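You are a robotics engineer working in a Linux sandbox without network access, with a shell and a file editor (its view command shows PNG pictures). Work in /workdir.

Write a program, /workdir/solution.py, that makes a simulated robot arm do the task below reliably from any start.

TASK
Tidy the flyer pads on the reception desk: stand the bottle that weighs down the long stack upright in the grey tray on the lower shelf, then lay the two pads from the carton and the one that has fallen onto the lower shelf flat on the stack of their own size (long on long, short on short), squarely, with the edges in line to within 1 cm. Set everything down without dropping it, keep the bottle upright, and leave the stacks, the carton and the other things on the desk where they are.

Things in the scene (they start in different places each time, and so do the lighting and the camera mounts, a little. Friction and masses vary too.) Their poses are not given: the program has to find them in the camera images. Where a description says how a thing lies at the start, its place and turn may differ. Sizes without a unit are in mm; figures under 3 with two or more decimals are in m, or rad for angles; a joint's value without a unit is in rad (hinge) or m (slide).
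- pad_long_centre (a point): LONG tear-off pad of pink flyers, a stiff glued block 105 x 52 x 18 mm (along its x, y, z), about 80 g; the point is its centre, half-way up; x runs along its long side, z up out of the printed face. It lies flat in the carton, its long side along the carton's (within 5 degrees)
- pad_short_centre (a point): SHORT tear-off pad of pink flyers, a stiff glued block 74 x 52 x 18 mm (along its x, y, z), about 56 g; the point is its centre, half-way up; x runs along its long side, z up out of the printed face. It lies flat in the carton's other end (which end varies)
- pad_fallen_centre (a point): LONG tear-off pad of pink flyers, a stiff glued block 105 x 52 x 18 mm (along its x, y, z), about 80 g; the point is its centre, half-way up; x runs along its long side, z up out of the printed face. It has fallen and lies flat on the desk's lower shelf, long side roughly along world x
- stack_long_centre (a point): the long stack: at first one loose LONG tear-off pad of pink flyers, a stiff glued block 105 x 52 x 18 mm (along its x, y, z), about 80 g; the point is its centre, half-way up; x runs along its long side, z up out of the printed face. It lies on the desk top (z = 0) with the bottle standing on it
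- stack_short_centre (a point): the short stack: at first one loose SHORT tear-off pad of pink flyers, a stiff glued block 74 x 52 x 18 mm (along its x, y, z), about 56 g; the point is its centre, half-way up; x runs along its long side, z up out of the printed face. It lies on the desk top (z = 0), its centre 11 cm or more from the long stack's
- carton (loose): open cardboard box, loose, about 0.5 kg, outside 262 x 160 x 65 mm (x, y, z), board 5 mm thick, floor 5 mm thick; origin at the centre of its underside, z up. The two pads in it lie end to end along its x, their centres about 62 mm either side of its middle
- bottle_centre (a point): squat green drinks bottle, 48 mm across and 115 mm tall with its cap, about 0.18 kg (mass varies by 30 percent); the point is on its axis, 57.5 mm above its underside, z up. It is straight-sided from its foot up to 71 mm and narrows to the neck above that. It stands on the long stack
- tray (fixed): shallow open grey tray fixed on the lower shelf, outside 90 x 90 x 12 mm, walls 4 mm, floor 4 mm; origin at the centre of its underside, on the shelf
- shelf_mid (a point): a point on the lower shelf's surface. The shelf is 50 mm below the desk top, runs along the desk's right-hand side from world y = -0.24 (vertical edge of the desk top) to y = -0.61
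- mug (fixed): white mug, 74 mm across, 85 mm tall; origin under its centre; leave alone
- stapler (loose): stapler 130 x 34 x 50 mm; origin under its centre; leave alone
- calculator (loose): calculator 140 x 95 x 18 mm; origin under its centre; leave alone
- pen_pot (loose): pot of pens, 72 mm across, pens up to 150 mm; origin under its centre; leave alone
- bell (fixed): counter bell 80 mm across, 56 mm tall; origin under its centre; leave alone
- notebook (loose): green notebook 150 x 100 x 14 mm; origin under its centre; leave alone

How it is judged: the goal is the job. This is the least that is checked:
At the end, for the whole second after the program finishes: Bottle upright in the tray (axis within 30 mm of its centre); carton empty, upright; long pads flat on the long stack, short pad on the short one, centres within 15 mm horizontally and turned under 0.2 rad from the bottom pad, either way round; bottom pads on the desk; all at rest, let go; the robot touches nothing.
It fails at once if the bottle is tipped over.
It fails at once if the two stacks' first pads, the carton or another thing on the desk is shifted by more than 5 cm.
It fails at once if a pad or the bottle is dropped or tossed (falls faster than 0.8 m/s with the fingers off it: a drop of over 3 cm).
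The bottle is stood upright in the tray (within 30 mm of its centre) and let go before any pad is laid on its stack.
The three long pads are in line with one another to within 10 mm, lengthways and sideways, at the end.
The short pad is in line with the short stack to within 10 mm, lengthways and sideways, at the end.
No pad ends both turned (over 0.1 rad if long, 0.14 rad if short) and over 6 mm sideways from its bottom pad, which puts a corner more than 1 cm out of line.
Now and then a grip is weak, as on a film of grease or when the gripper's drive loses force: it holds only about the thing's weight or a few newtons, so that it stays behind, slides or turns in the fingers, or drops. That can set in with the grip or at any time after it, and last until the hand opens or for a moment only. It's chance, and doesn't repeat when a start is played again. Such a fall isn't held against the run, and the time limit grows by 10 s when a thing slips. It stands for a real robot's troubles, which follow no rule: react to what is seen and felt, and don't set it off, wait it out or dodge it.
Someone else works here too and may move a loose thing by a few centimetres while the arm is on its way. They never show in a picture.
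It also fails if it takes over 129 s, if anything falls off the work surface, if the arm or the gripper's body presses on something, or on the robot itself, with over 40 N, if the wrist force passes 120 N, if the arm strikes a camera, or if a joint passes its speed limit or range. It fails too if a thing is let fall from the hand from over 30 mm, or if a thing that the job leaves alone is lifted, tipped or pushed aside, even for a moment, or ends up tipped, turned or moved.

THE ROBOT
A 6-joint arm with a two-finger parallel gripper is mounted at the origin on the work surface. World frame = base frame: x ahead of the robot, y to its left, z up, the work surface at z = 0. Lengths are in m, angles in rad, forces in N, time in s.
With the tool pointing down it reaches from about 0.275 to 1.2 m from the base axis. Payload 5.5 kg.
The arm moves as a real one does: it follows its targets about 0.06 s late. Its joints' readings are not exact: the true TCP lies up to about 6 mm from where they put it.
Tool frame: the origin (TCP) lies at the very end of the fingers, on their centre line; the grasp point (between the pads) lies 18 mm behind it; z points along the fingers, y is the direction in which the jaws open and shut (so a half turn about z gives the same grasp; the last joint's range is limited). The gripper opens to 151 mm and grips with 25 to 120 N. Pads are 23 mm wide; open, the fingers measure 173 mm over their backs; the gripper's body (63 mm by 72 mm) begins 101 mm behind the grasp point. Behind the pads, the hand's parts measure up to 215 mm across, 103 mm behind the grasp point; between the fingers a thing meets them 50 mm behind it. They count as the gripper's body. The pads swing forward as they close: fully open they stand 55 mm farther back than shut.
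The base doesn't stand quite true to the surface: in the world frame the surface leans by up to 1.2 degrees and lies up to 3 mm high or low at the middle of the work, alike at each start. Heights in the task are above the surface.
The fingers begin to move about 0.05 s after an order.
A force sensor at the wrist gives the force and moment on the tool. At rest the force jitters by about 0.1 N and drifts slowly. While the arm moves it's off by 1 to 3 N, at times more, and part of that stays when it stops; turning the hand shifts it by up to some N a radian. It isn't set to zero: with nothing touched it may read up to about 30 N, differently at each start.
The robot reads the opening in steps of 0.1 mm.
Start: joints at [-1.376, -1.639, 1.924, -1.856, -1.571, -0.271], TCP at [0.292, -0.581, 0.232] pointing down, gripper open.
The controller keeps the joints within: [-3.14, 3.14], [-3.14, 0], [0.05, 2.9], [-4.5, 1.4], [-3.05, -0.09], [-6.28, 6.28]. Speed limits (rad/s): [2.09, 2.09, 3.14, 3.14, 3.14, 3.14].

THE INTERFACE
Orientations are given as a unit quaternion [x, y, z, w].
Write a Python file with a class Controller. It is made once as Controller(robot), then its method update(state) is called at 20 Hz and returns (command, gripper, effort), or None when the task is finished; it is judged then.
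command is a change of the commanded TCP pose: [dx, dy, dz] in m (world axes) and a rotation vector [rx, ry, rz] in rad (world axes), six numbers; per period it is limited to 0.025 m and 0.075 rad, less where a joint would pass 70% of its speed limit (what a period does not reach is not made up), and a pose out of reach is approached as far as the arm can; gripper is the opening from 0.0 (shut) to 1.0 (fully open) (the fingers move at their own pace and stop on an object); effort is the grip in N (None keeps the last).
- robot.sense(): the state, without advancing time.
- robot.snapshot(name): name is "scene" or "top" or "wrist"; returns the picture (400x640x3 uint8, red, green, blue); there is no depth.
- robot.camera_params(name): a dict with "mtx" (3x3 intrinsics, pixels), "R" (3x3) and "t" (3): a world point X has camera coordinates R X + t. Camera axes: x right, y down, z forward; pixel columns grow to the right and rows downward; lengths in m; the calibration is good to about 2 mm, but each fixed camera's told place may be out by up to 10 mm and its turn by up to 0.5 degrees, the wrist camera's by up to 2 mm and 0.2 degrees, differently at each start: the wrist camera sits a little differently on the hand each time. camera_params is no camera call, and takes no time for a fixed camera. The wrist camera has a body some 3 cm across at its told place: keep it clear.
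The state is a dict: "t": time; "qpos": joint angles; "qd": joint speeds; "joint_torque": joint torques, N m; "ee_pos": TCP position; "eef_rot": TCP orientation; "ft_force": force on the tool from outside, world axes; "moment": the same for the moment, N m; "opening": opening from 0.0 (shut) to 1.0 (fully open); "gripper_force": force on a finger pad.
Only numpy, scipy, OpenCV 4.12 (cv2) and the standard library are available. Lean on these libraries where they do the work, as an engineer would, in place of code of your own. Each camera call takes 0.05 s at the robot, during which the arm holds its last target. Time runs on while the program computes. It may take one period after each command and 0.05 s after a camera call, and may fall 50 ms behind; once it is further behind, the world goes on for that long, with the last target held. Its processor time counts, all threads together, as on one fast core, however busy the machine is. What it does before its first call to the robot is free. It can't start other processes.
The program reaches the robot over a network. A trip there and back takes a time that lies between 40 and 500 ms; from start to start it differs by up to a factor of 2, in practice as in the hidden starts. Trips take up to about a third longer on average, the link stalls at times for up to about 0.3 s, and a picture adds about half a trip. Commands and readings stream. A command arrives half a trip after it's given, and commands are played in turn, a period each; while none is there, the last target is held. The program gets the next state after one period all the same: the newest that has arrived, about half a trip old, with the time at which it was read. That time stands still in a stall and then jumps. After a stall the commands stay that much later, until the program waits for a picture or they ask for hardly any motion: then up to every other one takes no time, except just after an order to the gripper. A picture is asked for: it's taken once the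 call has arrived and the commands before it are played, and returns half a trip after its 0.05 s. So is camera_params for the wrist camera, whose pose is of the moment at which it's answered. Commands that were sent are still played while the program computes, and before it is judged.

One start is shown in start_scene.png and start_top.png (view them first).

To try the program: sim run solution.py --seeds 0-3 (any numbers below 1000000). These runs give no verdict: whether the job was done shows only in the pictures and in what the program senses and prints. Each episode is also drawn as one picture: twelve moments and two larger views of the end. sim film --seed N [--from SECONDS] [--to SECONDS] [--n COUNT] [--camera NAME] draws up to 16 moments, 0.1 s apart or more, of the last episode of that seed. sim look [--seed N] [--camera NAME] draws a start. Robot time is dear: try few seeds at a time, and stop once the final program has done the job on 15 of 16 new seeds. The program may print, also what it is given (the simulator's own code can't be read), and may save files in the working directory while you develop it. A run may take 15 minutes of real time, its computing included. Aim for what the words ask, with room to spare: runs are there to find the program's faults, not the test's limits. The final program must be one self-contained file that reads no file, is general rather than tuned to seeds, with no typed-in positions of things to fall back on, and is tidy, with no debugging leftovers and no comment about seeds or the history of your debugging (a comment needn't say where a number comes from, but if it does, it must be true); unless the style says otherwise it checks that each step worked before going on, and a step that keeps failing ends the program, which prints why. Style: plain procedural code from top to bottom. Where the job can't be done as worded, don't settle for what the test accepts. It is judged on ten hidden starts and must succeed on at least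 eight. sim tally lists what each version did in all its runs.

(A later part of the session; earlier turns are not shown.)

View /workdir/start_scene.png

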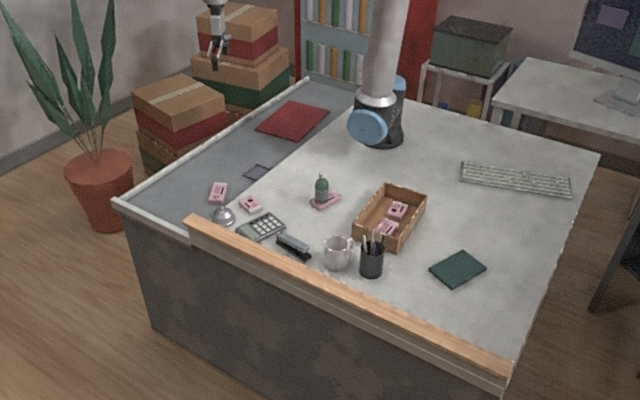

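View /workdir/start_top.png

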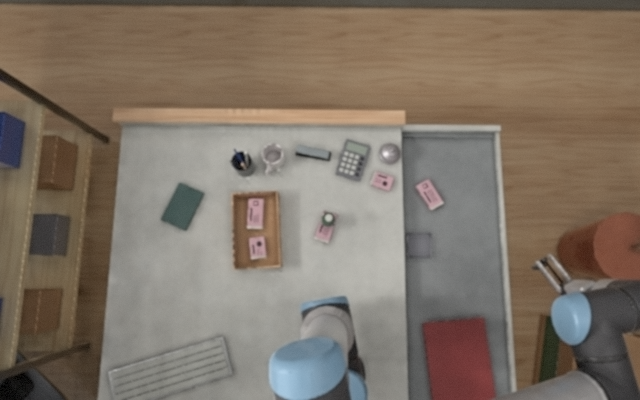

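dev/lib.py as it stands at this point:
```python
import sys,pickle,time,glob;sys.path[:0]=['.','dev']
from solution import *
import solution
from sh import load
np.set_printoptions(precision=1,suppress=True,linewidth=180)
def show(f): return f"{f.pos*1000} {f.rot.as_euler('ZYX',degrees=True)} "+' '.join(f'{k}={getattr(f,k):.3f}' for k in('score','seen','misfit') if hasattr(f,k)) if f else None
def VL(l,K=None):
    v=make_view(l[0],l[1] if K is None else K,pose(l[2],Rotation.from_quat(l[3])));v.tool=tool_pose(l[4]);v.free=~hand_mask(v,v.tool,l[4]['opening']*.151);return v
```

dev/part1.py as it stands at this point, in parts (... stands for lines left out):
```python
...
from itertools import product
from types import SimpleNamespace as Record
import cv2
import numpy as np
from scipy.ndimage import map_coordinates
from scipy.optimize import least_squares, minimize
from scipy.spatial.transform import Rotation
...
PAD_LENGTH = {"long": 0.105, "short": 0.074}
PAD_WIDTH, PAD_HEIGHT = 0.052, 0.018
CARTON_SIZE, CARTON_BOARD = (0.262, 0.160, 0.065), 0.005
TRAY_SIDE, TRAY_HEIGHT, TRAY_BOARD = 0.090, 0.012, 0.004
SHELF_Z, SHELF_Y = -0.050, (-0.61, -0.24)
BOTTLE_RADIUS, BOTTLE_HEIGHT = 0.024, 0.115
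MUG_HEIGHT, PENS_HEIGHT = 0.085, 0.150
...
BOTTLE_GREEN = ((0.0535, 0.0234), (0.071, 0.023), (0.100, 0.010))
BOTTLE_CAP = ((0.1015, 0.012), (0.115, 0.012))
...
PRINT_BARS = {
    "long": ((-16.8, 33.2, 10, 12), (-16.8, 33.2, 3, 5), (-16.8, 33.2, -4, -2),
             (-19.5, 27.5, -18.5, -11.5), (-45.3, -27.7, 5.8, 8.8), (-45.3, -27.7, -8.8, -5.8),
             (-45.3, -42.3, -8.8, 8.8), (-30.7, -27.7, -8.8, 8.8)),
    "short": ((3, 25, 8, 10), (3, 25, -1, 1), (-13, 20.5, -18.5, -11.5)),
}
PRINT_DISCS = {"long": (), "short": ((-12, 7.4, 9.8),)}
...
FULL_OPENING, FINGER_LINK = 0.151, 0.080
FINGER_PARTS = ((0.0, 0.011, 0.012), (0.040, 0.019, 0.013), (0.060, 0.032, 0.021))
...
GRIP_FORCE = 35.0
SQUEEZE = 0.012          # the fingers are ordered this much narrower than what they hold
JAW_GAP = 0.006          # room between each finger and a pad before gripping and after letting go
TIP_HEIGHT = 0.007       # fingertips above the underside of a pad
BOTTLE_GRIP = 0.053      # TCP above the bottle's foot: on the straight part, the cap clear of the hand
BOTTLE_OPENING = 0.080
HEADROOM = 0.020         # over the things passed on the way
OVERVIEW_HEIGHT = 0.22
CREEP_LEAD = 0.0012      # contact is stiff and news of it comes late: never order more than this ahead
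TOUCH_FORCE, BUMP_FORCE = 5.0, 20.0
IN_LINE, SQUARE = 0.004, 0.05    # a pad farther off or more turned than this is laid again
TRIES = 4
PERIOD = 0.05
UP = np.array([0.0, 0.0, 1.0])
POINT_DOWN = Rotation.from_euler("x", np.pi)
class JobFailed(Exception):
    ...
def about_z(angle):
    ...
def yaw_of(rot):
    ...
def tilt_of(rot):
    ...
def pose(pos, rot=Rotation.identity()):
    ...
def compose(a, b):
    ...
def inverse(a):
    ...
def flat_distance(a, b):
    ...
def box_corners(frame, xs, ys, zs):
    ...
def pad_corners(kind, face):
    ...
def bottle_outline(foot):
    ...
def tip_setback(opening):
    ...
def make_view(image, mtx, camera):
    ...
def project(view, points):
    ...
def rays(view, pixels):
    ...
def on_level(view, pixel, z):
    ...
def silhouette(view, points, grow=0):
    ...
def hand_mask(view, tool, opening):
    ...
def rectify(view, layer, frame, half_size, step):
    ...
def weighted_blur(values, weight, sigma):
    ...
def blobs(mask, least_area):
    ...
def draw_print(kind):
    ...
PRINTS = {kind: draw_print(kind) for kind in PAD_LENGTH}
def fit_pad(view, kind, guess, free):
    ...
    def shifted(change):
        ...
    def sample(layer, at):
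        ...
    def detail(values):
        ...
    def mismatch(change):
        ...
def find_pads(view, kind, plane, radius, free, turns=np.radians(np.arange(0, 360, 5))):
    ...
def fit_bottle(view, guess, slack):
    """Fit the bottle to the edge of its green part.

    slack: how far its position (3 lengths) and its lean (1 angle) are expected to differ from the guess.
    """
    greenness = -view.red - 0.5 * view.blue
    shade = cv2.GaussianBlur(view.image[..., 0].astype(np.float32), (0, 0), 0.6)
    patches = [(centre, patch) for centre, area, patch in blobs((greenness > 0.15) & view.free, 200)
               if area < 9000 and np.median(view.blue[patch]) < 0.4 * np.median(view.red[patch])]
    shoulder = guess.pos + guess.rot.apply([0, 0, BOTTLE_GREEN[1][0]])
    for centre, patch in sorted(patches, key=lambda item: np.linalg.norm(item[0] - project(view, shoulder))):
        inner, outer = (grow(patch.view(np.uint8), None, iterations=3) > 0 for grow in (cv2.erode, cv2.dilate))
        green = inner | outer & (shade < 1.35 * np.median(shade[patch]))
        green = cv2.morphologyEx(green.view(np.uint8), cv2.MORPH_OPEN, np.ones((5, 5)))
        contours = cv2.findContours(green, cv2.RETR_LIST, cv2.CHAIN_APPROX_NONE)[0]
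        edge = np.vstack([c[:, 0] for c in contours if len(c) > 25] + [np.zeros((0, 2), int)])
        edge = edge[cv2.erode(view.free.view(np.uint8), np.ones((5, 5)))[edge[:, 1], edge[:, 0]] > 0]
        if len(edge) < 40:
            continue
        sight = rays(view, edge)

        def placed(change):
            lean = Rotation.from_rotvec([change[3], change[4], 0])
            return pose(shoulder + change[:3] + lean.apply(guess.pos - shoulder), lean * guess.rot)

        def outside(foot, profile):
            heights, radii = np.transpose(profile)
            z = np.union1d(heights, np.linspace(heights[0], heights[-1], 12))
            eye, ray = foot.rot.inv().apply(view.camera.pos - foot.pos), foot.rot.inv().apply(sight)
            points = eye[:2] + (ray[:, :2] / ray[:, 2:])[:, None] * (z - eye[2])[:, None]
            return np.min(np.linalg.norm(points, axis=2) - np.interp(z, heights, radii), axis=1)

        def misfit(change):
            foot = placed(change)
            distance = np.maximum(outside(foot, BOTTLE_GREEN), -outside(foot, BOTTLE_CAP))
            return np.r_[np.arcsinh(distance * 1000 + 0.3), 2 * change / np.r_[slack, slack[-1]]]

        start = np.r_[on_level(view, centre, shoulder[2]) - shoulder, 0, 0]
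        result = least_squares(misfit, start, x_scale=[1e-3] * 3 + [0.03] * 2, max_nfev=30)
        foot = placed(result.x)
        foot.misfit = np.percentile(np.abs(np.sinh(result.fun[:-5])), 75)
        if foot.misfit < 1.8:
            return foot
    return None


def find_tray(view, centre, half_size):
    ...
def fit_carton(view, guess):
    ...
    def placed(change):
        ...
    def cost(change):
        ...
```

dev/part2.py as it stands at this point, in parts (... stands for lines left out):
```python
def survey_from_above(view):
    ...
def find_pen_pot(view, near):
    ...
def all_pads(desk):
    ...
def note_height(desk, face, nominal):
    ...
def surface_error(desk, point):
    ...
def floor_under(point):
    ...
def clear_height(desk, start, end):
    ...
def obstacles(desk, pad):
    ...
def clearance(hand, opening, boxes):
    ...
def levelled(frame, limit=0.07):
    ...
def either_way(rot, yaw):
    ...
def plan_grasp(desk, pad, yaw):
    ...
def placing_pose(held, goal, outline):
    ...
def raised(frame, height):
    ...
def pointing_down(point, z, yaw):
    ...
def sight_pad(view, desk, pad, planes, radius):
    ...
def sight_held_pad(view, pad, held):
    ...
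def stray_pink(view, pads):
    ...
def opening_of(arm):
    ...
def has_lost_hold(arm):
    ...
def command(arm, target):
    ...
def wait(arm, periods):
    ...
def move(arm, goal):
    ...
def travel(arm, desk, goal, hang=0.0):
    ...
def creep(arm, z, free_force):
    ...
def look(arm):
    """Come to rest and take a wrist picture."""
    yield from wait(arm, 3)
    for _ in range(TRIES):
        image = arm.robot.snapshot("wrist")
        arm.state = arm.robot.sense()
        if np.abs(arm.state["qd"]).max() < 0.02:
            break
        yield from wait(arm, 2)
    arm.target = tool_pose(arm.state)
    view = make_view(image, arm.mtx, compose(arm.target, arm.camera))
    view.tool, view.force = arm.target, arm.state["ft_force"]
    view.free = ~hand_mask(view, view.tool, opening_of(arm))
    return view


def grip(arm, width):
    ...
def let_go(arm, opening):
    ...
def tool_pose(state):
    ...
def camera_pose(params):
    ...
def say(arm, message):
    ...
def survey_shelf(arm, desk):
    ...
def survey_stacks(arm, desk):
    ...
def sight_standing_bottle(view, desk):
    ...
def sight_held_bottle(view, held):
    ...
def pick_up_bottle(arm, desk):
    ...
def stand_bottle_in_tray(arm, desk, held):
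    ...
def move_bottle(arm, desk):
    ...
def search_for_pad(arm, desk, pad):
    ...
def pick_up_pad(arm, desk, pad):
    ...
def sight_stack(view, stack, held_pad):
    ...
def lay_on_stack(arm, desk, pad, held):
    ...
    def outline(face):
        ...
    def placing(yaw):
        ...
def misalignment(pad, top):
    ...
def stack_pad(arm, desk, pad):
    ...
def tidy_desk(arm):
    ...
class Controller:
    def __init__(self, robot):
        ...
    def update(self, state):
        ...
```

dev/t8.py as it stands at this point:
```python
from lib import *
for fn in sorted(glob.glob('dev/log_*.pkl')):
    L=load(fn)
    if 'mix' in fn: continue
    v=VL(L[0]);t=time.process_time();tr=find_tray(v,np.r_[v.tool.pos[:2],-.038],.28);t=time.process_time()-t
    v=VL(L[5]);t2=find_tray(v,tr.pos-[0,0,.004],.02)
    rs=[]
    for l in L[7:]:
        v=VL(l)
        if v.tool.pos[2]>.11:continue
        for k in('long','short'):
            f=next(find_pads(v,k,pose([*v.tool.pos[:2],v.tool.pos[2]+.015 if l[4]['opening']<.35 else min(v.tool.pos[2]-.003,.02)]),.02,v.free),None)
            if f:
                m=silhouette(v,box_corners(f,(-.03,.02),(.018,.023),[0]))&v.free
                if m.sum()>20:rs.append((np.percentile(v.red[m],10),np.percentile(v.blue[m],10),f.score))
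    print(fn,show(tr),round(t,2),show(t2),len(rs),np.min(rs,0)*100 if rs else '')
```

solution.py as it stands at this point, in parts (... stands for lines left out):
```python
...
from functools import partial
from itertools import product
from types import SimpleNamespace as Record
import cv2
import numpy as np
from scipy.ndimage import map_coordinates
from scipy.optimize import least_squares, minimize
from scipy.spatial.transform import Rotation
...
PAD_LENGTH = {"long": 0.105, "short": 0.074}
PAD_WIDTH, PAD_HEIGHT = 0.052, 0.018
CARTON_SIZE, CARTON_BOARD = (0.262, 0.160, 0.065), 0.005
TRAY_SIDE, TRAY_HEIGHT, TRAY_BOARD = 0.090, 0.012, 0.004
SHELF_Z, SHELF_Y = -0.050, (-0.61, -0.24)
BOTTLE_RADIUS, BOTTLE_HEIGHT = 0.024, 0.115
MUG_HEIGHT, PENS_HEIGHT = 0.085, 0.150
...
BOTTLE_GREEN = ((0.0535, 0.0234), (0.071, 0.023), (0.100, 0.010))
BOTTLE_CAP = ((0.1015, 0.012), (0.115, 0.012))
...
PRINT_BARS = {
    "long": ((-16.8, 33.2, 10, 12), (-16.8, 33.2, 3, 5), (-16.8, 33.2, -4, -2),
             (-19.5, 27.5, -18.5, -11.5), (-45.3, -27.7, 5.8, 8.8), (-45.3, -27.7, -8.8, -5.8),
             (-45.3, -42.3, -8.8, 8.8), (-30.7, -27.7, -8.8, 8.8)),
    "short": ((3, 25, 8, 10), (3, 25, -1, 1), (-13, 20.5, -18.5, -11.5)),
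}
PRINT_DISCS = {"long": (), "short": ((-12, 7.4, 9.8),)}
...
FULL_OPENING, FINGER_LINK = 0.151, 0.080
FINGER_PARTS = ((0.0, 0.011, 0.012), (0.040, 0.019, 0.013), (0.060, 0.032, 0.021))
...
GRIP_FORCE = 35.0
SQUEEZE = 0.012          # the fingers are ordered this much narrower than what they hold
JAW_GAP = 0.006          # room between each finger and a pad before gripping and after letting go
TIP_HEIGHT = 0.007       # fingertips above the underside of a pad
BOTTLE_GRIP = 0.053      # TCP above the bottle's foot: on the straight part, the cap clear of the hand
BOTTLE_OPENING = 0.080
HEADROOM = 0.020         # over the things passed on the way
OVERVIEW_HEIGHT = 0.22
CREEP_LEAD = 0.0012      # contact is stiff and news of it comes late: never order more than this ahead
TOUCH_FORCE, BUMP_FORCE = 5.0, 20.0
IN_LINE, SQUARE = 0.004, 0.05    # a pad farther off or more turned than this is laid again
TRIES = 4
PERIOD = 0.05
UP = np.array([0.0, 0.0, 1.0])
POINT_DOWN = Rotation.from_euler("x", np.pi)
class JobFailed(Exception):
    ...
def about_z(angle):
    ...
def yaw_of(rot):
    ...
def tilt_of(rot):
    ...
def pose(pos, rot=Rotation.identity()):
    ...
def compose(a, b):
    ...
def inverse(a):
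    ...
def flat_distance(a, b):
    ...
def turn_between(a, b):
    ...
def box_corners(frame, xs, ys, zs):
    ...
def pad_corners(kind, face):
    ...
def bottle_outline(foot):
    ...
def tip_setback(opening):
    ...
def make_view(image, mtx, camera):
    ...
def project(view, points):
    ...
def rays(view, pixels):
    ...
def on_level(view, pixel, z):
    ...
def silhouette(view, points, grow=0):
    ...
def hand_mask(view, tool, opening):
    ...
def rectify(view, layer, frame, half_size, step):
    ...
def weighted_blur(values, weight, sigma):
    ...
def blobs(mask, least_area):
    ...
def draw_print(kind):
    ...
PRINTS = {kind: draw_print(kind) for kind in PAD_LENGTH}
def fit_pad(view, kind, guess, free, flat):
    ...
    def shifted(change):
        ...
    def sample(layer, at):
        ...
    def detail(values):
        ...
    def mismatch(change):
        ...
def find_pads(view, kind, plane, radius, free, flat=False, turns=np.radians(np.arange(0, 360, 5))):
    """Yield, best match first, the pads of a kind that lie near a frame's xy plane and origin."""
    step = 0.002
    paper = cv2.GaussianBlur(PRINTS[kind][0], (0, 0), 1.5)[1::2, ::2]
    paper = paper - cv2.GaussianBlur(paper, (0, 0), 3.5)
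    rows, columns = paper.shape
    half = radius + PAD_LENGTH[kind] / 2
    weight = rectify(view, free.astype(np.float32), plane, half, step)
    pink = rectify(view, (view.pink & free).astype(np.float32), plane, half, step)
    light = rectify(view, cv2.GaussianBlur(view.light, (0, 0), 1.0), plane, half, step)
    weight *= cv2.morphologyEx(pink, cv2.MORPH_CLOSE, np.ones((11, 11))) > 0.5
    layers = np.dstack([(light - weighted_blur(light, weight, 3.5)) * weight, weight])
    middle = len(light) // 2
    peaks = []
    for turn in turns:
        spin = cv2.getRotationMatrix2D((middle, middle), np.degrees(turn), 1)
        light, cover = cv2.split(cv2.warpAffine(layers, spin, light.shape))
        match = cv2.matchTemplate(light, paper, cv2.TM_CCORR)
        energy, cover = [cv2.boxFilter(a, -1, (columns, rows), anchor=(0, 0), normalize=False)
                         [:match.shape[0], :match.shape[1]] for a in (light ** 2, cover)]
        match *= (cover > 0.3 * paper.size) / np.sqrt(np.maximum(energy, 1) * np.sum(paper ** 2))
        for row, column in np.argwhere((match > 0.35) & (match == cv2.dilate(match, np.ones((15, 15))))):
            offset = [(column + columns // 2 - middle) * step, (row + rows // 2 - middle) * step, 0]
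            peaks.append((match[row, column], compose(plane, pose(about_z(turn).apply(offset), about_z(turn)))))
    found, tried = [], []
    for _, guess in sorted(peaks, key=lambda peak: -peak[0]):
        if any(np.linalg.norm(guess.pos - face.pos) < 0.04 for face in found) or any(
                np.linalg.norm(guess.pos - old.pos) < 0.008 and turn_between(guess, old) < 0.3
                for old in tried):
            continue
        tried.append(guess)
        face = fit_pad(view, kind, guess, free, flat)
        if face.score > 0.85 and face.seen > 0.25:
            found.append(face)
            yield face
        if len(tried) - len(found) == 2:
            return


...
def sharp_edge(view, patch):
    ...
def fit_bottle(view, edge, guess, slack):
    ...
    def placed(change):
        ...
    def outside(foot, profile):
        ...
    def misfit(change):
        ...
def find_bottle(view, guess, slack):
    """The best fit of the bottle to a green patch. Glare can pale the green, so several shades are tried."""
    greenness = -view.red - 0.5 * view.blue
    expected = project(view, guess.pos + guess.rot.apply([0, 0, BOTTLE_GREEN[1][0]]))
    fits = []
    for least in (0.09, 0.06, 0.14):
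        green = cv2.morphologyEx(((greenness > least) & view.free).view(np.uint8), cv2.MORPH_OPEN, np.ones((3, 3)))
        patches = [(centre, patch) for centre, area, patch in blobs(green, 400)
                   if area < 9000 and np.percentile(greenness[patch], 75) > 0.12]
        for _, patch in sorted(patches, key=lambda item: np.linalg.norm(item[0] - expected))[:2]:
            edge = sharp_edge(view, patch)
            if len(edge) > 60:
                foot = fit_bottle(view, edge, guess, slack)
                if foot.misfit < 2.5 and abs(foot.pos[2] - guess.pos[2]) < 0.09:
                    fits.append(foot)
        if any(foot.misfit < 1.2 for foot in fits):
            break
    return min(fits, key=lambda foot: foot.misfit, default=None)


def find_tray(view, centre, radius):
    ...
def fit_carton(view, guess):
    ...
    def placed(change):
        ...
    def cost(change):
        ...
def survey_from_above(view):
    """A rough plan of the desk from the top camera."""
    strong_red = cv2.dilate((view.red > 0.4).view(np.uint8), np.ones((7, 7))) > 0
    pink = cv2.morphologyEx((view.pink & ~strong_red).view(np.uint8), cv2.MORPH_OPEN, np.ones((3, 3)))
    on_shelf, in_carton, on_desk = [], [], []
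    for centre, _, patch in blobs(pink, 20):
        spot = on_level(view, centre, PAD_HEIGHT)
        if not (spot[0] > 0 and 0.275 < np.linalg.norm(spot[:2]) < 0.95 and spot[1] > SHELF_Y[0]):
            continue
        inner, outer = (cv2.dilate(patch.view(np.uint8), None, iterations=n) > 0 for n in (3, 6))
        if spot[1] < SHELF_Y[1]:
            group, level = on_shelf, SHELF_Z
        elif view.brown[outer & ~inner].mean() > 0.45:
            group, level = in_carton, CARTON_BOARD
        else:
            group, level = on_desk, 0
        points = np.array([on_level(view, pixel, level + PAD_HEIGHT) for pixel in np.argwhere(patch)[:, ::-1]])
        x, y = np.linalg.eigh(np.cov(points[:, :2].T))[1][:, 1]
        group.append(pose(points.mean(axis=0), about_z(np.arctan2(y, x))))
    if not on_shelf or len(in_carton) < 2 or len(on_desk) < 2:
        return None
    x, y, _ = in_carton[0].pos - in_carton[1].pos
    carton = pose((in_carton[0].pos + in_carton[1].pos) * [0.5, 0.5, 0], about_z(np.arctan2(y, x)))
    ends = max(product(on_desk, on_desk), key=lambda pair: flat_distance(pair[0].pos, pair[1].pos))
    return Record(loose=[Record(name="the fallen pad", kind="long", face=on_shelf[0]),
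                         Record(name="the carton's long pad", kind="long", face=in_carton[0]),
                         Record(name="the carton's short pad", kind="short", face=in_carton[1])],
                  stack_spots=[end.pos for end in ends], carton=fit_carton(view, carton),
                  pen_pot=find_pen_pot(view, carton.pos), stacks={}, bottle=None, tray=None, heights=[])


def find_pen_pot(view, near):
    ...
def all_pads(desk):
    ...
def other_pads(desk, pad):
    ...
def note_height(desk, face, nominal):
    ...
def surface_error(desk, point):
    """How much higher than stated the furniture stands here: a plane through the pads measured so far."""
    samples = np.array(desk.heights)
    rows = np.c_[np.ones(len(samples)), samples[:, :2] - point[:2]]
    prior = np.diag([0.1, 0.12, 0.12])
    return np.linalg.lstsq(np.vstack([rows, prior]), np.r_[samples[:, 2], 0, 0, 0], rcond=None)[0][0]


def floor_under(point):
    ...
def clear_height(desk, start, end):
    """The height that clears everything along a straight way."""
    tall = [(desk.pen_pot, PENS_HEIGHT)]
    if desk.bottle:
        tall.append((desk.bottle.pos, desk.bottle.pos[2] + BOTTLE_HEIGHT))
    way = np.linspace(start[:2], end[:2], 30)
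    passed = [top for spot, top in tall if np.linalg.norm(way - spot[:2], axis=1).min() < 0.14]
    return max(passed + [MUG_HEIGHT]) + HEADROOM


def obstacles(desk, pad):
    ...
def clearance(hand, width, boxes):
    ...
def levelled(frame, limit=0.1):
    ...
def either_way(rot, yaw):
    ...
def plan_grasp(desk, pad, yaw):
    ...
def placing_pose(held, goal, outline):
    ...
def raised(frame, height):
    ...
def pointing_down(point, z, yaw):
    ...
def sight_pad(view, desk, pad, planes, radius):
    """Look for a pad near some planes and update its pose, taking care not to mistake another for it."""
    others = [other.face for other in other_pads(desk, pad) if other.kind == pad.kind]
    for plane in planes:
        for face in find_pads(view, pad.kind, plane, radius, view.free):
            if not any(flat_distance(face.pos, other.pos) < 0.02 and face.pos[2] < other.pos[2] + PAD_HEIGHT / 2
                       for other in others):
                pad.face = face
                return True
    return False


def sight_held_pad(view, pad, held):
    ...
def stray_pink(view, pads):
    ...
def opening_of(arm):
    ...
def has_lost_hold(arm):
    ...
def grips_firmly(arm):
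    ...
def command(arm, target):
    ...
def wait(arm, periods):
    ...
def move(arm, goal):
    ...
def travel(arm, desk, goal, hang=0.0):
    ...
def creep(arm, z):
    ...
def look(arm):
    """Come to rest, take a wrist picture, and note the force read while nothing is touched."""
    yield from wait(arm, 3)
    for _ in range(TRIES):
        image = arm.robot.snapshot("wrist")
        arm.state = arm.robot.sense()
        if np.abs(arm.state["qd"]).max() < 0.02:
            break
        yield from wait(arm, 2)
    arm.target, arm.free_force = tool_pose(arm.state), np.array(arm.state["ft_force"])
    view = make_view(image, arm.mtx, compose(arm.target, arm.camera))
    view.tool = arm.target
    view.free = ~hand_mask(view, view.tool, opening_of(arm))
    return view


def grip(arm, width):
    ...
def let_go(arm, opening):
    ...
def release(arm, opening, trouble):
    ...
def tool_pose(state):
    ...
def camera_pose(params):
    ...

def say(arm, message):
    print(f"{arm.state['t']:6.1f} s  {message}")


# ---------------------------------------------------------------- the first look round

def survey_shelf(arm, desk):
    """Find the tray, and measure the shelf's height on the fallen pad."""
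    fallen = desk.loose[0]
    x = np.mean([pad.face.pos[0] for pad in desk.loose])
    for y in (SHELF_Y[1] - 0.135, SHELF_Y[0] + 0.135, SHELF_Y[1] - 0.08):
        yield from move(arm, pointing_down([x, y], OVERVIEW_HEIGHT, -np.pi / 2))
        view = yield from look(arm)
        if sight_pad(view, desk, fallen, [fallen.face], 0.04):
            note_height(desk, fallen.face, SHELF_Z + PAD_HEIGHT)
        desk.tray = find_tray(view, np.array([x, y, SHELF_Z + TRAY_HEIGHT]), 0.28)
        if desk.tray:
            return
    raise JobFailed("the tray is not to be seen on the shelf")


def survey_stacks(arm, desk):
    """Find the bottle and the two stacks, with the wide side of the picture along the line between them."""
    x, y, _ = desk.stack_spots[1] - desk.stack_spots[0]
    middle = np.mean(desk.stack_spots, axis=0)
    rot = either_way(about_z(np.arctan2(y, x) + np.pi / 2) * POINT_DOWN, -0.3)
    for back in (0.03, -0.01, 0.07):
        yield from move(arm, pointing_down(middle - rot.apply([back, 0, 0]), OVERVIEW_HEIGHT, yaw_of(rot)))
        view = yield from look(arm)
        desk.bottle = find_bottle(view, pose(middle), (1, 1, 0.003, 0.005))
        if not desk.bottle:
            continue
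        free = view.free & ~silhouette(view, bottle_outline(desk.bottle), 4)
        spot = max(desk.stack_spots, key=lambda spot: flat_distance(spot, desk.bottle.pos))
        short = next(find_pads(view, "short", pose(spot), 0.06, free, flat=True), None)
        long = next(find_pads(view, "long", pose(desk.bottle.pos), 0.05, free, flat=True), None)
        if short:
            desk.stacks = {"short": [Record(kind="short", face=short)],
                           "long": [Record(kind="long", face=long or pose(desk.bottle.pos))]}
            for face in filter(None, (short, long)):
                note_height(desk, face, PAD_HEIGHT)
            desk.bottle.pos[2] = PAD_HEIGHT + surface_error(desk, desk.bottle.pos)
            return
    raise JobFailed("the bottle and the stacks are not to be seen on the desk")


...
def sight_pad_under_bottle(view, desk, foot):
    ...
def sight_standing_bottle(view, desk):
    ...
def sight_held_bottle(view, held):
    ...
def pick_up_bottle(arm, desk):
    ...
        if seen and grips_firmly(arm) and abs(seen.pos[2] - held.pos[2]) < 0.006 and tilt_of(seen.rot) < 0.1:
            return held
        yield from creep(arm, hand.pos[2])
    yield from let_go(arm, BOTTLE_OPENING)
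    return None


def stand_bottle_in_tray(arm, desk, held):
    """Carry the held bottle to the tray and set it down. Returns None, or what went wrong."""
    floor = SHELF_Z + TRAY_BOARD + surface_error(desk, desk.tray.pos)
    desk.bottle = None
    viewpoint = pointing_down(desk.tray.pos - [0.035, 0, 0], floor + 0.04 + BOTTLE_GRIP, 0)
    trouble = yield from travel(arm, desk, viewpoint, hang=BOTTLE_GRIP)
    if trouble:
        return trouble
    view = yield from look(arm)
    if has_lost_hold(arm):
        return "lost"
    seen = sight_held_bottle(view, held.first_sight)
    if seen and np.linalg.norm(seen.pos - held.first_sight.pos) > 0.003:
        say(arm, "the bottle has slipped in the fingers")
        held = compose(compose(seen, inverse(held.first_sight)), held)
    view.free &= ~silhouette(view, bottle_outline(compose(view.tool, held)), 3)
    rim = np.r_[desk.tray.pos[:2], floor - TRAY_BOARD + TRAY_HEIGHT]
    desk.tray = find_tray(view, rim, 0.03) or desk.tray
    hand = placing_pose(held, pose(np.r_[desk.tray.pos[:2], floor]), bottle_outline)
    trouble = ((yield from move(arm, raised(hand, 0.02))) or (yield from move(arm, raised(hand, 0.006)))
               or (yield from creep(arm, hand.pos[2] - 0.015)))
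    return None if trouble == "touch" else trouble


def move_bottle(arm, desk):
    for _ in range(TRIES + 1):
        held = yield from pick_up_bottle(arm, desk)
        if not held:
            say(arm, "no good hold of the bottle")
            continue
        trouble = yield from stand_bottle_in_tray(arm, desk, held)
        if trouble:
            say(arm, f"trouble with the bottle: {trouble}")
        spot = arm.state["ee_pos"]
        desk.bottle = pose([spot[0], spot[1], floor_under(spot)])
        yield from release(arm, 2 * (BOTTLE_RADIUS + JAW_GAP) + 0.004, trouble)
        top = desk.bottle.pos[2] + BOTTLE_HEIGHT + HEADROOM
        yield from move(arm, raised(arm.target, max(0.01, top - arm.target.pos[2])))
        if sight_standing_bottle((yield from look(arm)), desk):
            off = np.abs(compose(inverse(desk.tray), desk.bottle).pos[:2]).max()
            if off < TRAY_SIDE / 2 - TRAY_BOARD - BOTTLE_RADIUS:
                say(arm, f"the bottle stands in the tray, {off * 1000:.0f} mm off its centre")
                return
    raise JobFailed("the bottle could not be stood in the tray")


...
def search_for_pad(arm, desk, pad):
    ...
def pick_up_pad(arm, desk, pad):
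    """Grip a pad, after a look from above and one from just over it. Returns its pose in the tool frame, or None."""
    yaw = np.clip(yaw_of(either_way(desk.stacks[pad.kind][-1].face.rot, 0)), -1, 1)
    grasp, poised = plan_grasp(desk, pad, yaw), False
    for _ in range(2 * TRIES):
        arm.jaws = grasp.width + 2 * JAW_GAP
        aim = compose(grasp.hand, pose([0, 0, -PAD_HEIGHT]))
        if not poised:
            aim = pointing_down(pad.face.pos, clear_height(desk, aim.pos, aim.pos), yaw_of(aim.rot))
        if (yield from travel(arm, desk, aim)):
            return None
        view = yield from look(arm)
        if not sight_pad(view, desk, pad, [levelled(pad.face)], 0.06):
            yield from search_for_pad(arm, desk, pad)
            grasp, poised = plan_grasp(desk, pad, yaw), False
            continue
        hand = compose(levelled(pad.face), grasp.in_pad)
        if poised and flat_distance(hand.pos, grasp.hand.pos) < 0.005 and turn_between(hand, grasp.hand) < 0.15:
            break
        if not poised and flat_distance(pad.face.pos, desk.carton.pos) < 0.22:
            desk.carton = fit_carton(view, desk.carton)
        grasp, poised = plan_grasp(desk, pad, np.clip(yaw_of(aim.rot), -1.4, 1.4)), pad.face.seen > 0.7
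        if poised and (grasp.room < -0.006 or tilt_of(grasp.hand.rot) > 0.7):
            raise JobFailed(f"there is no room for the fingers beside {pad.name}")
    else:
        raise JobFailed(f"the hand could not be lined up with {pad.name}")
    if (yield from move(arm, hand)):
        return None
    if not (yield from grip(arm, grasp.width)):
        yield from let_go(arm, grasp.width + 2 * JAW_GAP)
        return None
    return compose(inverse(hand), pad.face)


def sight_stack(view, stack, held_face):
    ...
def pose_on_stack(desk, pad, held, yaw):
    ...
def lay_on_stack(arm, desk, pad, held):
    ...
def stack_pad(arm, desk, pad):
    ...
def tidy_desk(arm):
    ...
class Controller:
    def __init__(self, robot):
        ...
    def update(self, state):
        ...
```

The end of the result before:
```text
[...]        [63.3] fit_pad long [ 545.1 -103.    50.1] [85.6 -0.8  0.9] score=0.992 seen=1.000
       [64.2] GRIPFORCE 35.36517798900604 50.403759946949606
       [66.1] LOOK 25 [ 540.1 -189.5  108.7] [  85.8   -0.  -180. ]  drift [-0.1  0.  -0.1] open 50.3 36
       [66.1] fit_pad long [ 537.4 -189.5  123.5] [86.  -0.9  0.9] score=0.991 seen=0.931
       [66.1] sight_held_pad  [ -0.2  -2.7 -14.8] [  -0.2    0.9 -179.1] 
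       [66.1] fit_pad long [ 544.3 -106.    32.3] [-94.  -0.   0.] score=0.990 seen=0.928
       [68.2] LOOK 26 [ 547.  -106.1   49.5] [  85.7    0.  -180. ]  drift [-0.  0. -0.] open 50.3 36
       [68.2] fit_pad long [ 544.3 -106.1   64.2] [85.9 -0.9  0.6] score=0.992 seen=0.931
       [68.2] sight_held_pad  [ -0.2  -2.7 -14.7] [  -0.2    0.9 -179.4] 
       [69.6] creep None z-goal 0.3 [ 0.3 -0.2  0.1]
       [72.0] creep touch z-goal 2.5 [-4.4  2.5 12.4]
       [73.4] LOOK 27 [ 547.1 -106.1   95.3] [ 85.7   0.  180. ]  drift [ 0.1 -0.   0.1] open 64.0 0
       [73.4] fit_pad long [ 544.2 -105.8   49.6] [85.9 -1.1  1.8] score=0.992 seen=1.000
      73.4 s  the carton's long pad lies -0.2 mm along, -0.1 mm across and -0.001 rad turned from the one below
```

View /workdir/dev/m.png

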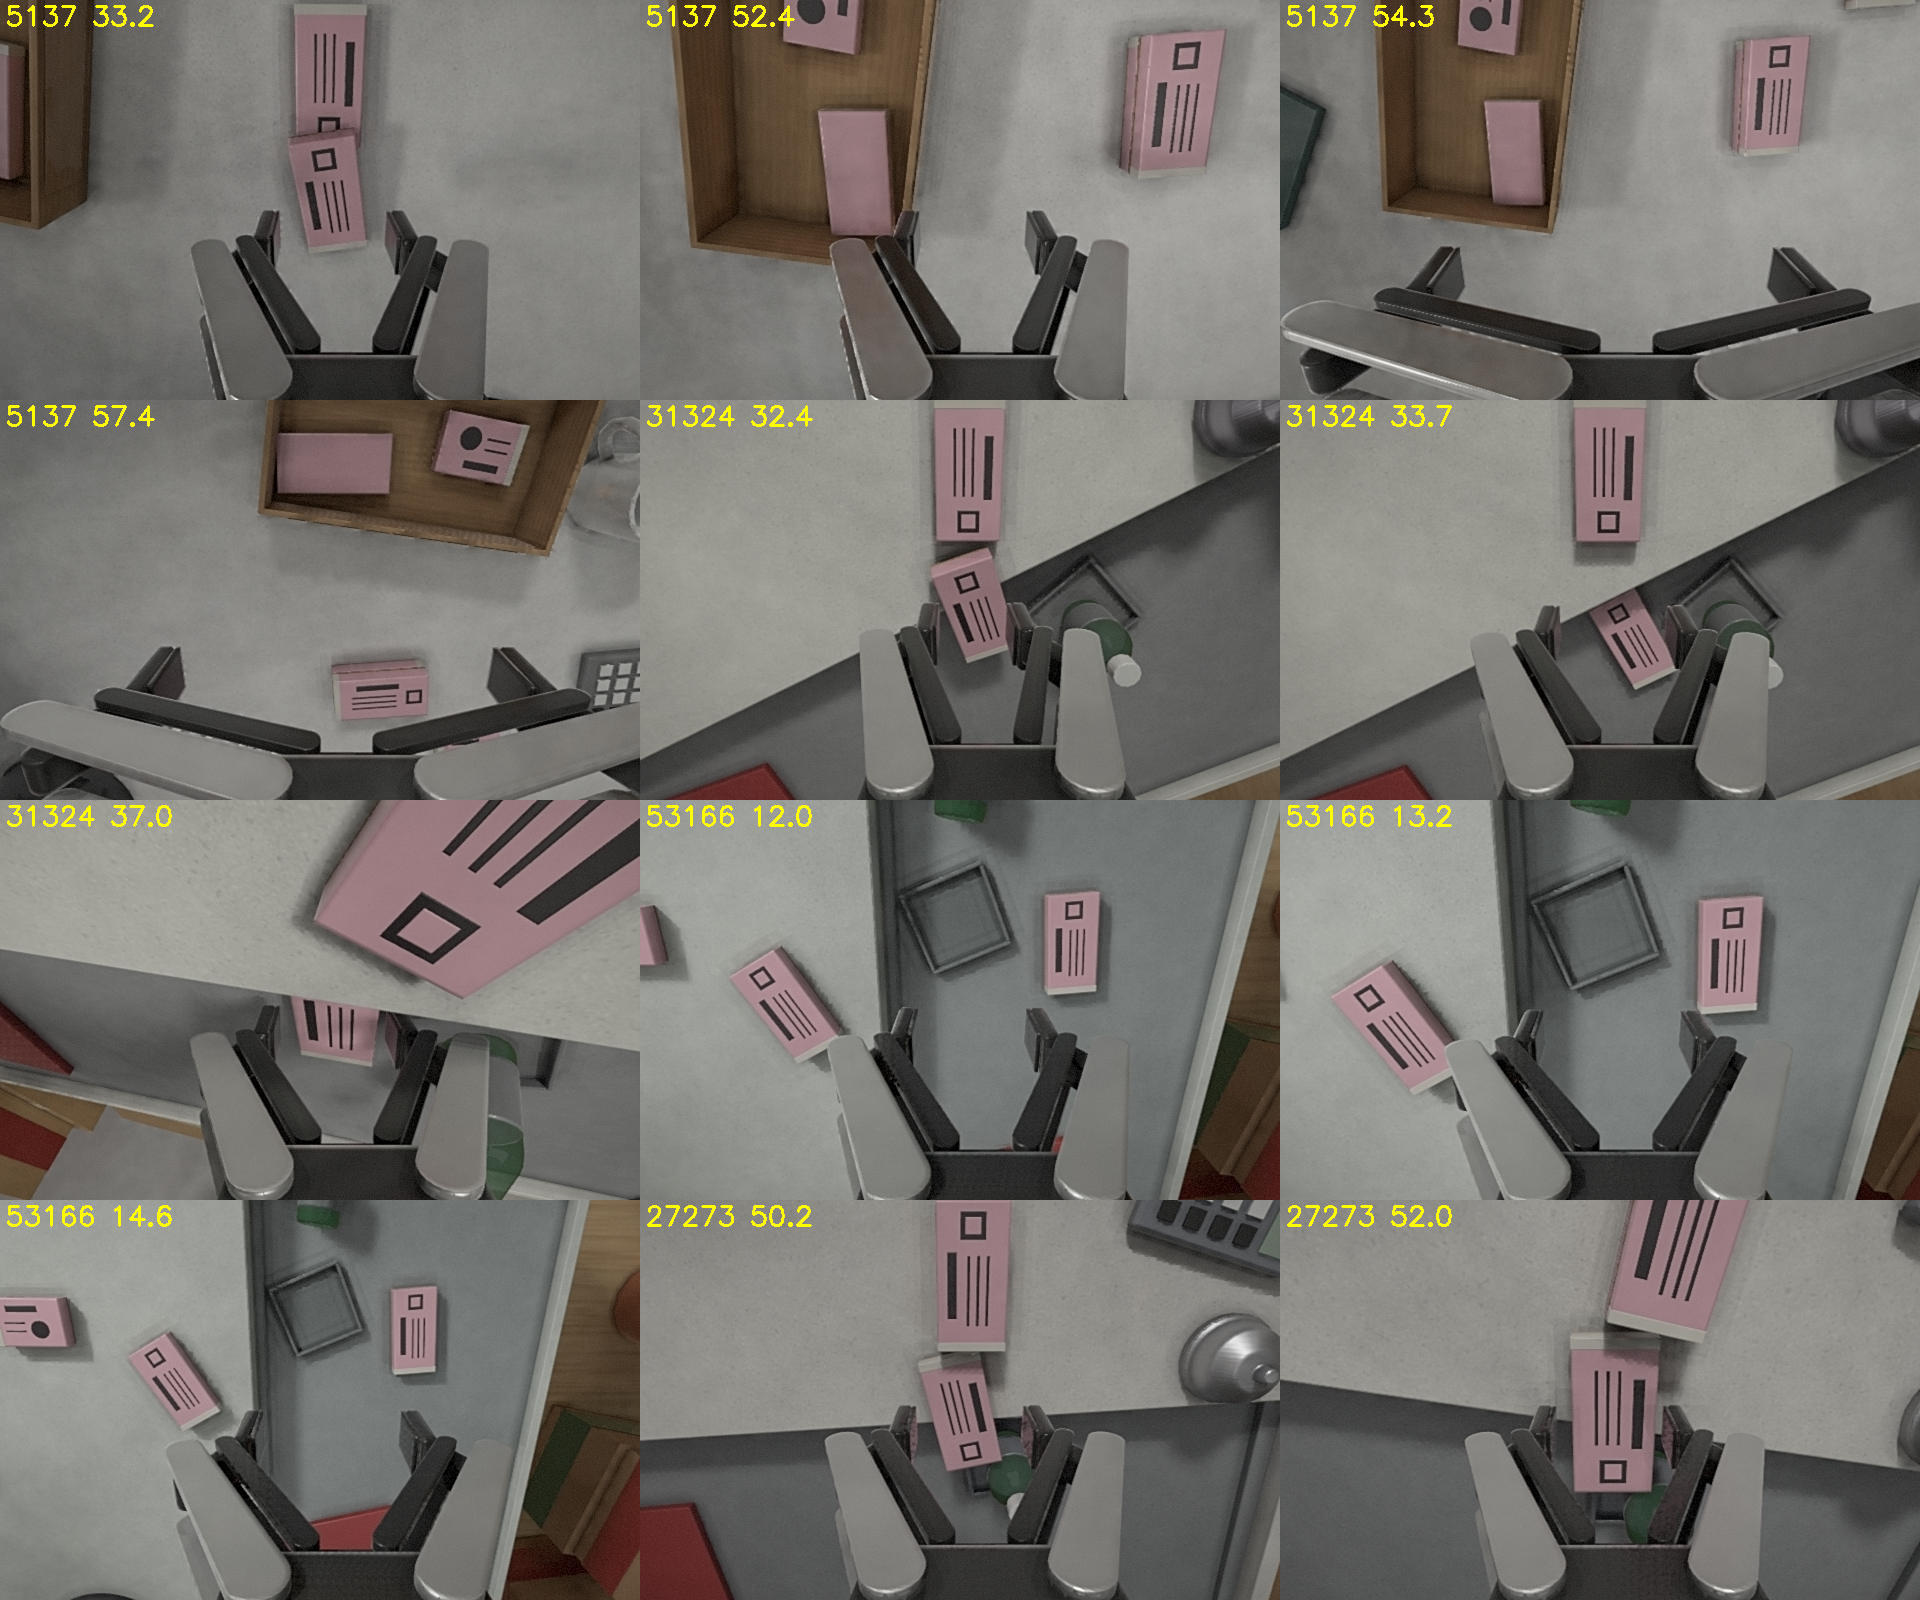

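```bash
cd /workdir; python3 - <<'E'
exec(open('/workdir/dev/ed.py').read())
rep('''    weight = rectify(view, free.astype(np.float32), plane, half, step)
    pink = rectify(view, (view.pink & free).astype(np.float32), plane, half, step)
''','''    free = free & (cv2.morphologyEx((view.pink & free).view(np.uint8), cv2.MORPH_CLOSE, np.ones((41, 41))) > 0)
    weight = rectify(view, free.astype(np.float32), plane, half, step)
''')
rep("    weight *= cv2.morphologyEx(pink, cv2.MORPH_CLOSE, np.ones((11, 11))) > 0.5\n","")
rep("if face.score > 0.85 and face.seen > 0.25:","if face.score > (0.85 if tilt_of(face.rot) < 0.15 else 0.92) and face.seen > 0.25:")
rep('''            if not any(flat_distance(face.pos, other.pos) < 0.02 and face.pos[2] < other.pos[2] + PAD_HEIGHT / 2
                       for other in others):''','''            if face.seen > 0.45 and not any(
                    flat_distance(face.pos, other.pos) < 0.02 and face.pos[2] < other.pos[2] + PAD_HEIGHT / 2
                    for other in others):''')
rep("foot.misfit < 2.5","foot.misfit < 1.8")
rep("tilt_of(grasp.hand.rot) > 0.7","tilt_of(grasp.hand.rot) > 0.55")
rep('''    arm.target, arm.free_force = tool_pose(arm.state), np.array(arm.state["ft_force"])
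''','''    arm.target = tool_pose(arm.state)
    if np.linalg.norm(arm.state["ft_force"] - arm.free_force) < 0.75 * BUMP_FORCE:
        arm.free_force = np.array(arm.state["ft_force"])
''')
between("def survey_shelf(","def survey_stacks(",'''def survey_shelf(arm, desk):
    """Measure the shelf's height on the fallen pad and find the tray, first from afar and then from above it."""
    fallen = desk.loose[0]
    x = np.mean([pad.face.pos[0] for pad in desk.loose])
    for y in (SHELF_Y[1] - 0.135, SHELF_Y[0] + 0.135, SHELF_Y[1] - 0.08):
        yield from travel(arm, desk, pointing_down([x, y], OVERVIEW_HEIGHT, -np.pi / 2))
        view = yield from look(arm)
        if sight_pad(view, desk, fallen, [fallen.face], 0.06):
            note_height(desk, fallen.face, SHELF_Z + PAD_HEIGHT)
        rough = find_tray(view, np.array([x, y, SHELF_Z + TRAY_HEIGHT]), 0.28)
        if not rough:
            continue
        yield from move(arm, pointing_down(rough.pos - [0.03, 0, 0], MUG_HEIGHT + HEADROOM, 0))
        desk.tray = find_tray((yield from look(arm)), rough.pos + surface_error(desk, rough.pos) * UP, 0.03)
        if desk.tray:
            return
    raise JobFailed("the tray is not to be seen on the shelf")


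''')
rep("    samples = np.array(desk.heights)\n","    samples = np.reshape(desk.heights, (-1, 3))\n")
rep("        yield from move(arm, pointing_down(middle - rot.apply([back, 0, 0]), OVERVIEW_HEIGHT, yaw_of(rot)))","        yield from travel(arm, desk, pointing_down(middle - rot.apply([back, 0, 0]), OVERVIEW_HEIGHT, yaw_of(rot)))")
rep("stacks={}, bottle=None, tray=None, heights=[])","stacks={}, bottle=None, tray=None, heights=[])")
rep('''    tall = [(desk.pen_pot, PENS_HEIGHT)]
''','''    tall = [(desk.pen_pot, PENS_HEIGHT)]
    if not desk.stacks:
        tall += [(spot, PAD_HEIGHT + BOTTLE_HEIGHT) for spot in desk.stack_spots]
''')
between("def stand_bottle_in_tray(","def move_bottle(",'''def stand_bottle_in_tray(arm, desk, held):
    """Carry the held bottle to the tray and set it down. Returns None, or what went wrong."""
    goal = pose(np.r_[desk.tray.pos[:2], SHELF_Z + TRAY_BOARD + surface_error(desk, desk.tray.pos)])
    hand = placing_pose(held, goal, bottle_outline)
    desk.bottle = None
    trouble = yield from travel(arm, desk, raised(hand, 0.022), hang=BOTTLE_GRIP)
    if trouble:
        return trouble
    seen = sight_held_bottle((yield from look(arm)), held.first_sight)
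    if has_lost_hold(arm):
        return "lost"
    if seen and np.linalg.norm(seen.pos - held.first_sight.pos) > 0.003:
        say(arm, "the bottle has slipped in the fingers")
        hand = placing_pose(compose(compose(seen, inverse(held.first_sight)), held), goal, bottle_outline)
    trouble = (yield from move(arm, raised(hand, 0.006))) or (yield from creep(arm, hand.pos[2] - 0.015))
    return None if trouble == "touch" else trouble


''')
save()
E
cat > dev/t9.py <<'E'
from lib import *
rows=[]
for fn in sorted(glob.glob('dev/log_*.pkl')):
    if 'mix' in fn: continue
    for l in load(fn):
        v=VL(l)
        if v.tool.pos[2]>.11 or l[4]['t']<20:continue
        for k in('long','short'):
            f=next(find_pads(v,k,pose([*v.tool.pos[:2],v.tool.pos[2]+.015 if l[4]['opening']<.35 else min(v.tool.pos[2]-.003,.02 if v.tool.pos[1]>-.24 else -.03)]),.05,v.free),None)
            if f: rows.append((f.score,f.seen,np.degrees(tilt_of(f.rot)),fn[8:],round(l[4]['t'],1),k))
print(len(rows))
for key in(lambda r:r[0],lambda r:r[1],lambda r:-r[2]):
    for r in sorted(rows,key=key)[:6]:print('%.3f %.2f %.1f'%r[:3],r[3:])
    print()
l=[l for l in load('dev/log_31324.pkl') if abs(l[4]['t']-33.7)<.2][0];v=VL(l)
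for p in(pose([.515,-.21,.018]),pose([.49,-.3,-.02])):print([show(f) for f in find_pads(v,'long',p,.06,v.free)])
E
python3 dev/t9.py
```

```text
78
0.851 0.32 0.0 ('27273.pkl', 77.0, 'long')
0.851 0.32 0.0 ('69830.pkl', 47.7, 'short')
0.852 0.44 0.0 ('62904.pkl', 37.4, 'short')
0.857 0.33 0.1 ('69830.pkl', 27.5, 'short')
0.857 0.41 0.0 ('5137.pkl', 46.8, 'short')
0.858 0.33 0.1 ('69830.pkl', 45.5, 'short')

0.851 0.32 0.0 ('69830.pkl', 47.7, 'short')
0.851 0.32 0.0 ('27273.pkl', 77.0, 'long')
0.858 0.33 0.1 ('69830.pkl', 45.5, 'short')
0.858 0.33 0.0 ('69830.pkl', 29.6, 'short')
0.857 0.33 0.1 ('69830.pkl', 27.5, 'short')
0.866 0.37 0.1 ('5137.pkl', 33.2, 'short')

0.976 0.98 10.7 ('5137.pkl', 35.0, 'long')
0.989 0.97 10.2 ('5137.pkl', 33.2, 'long')
0.992 1.00 8.3 ('27273.pkl', 47.9, 'long')
0.983 0.97 3.3 ('31324.pkl', 27.5, 'long')
0.976 0.98 3.2 ('5137.pkl', 30.6, 'long')
0.987 0.97 2.9 ('5137.pkl', 24.1, 'long')

['[ 501.4 -299.8  -40.7] [-89.1   0.4  -1.5] score=0.975 seen=0.948', '[ 468.9 -316.4  -55.2] [92.5  0.1 -0. ] score=0.870 seen=0.400']
['[ 501.4 -299.9  -40.9] [-89.1   0.4  -1.6] score=0.975 seen=0.965']
```

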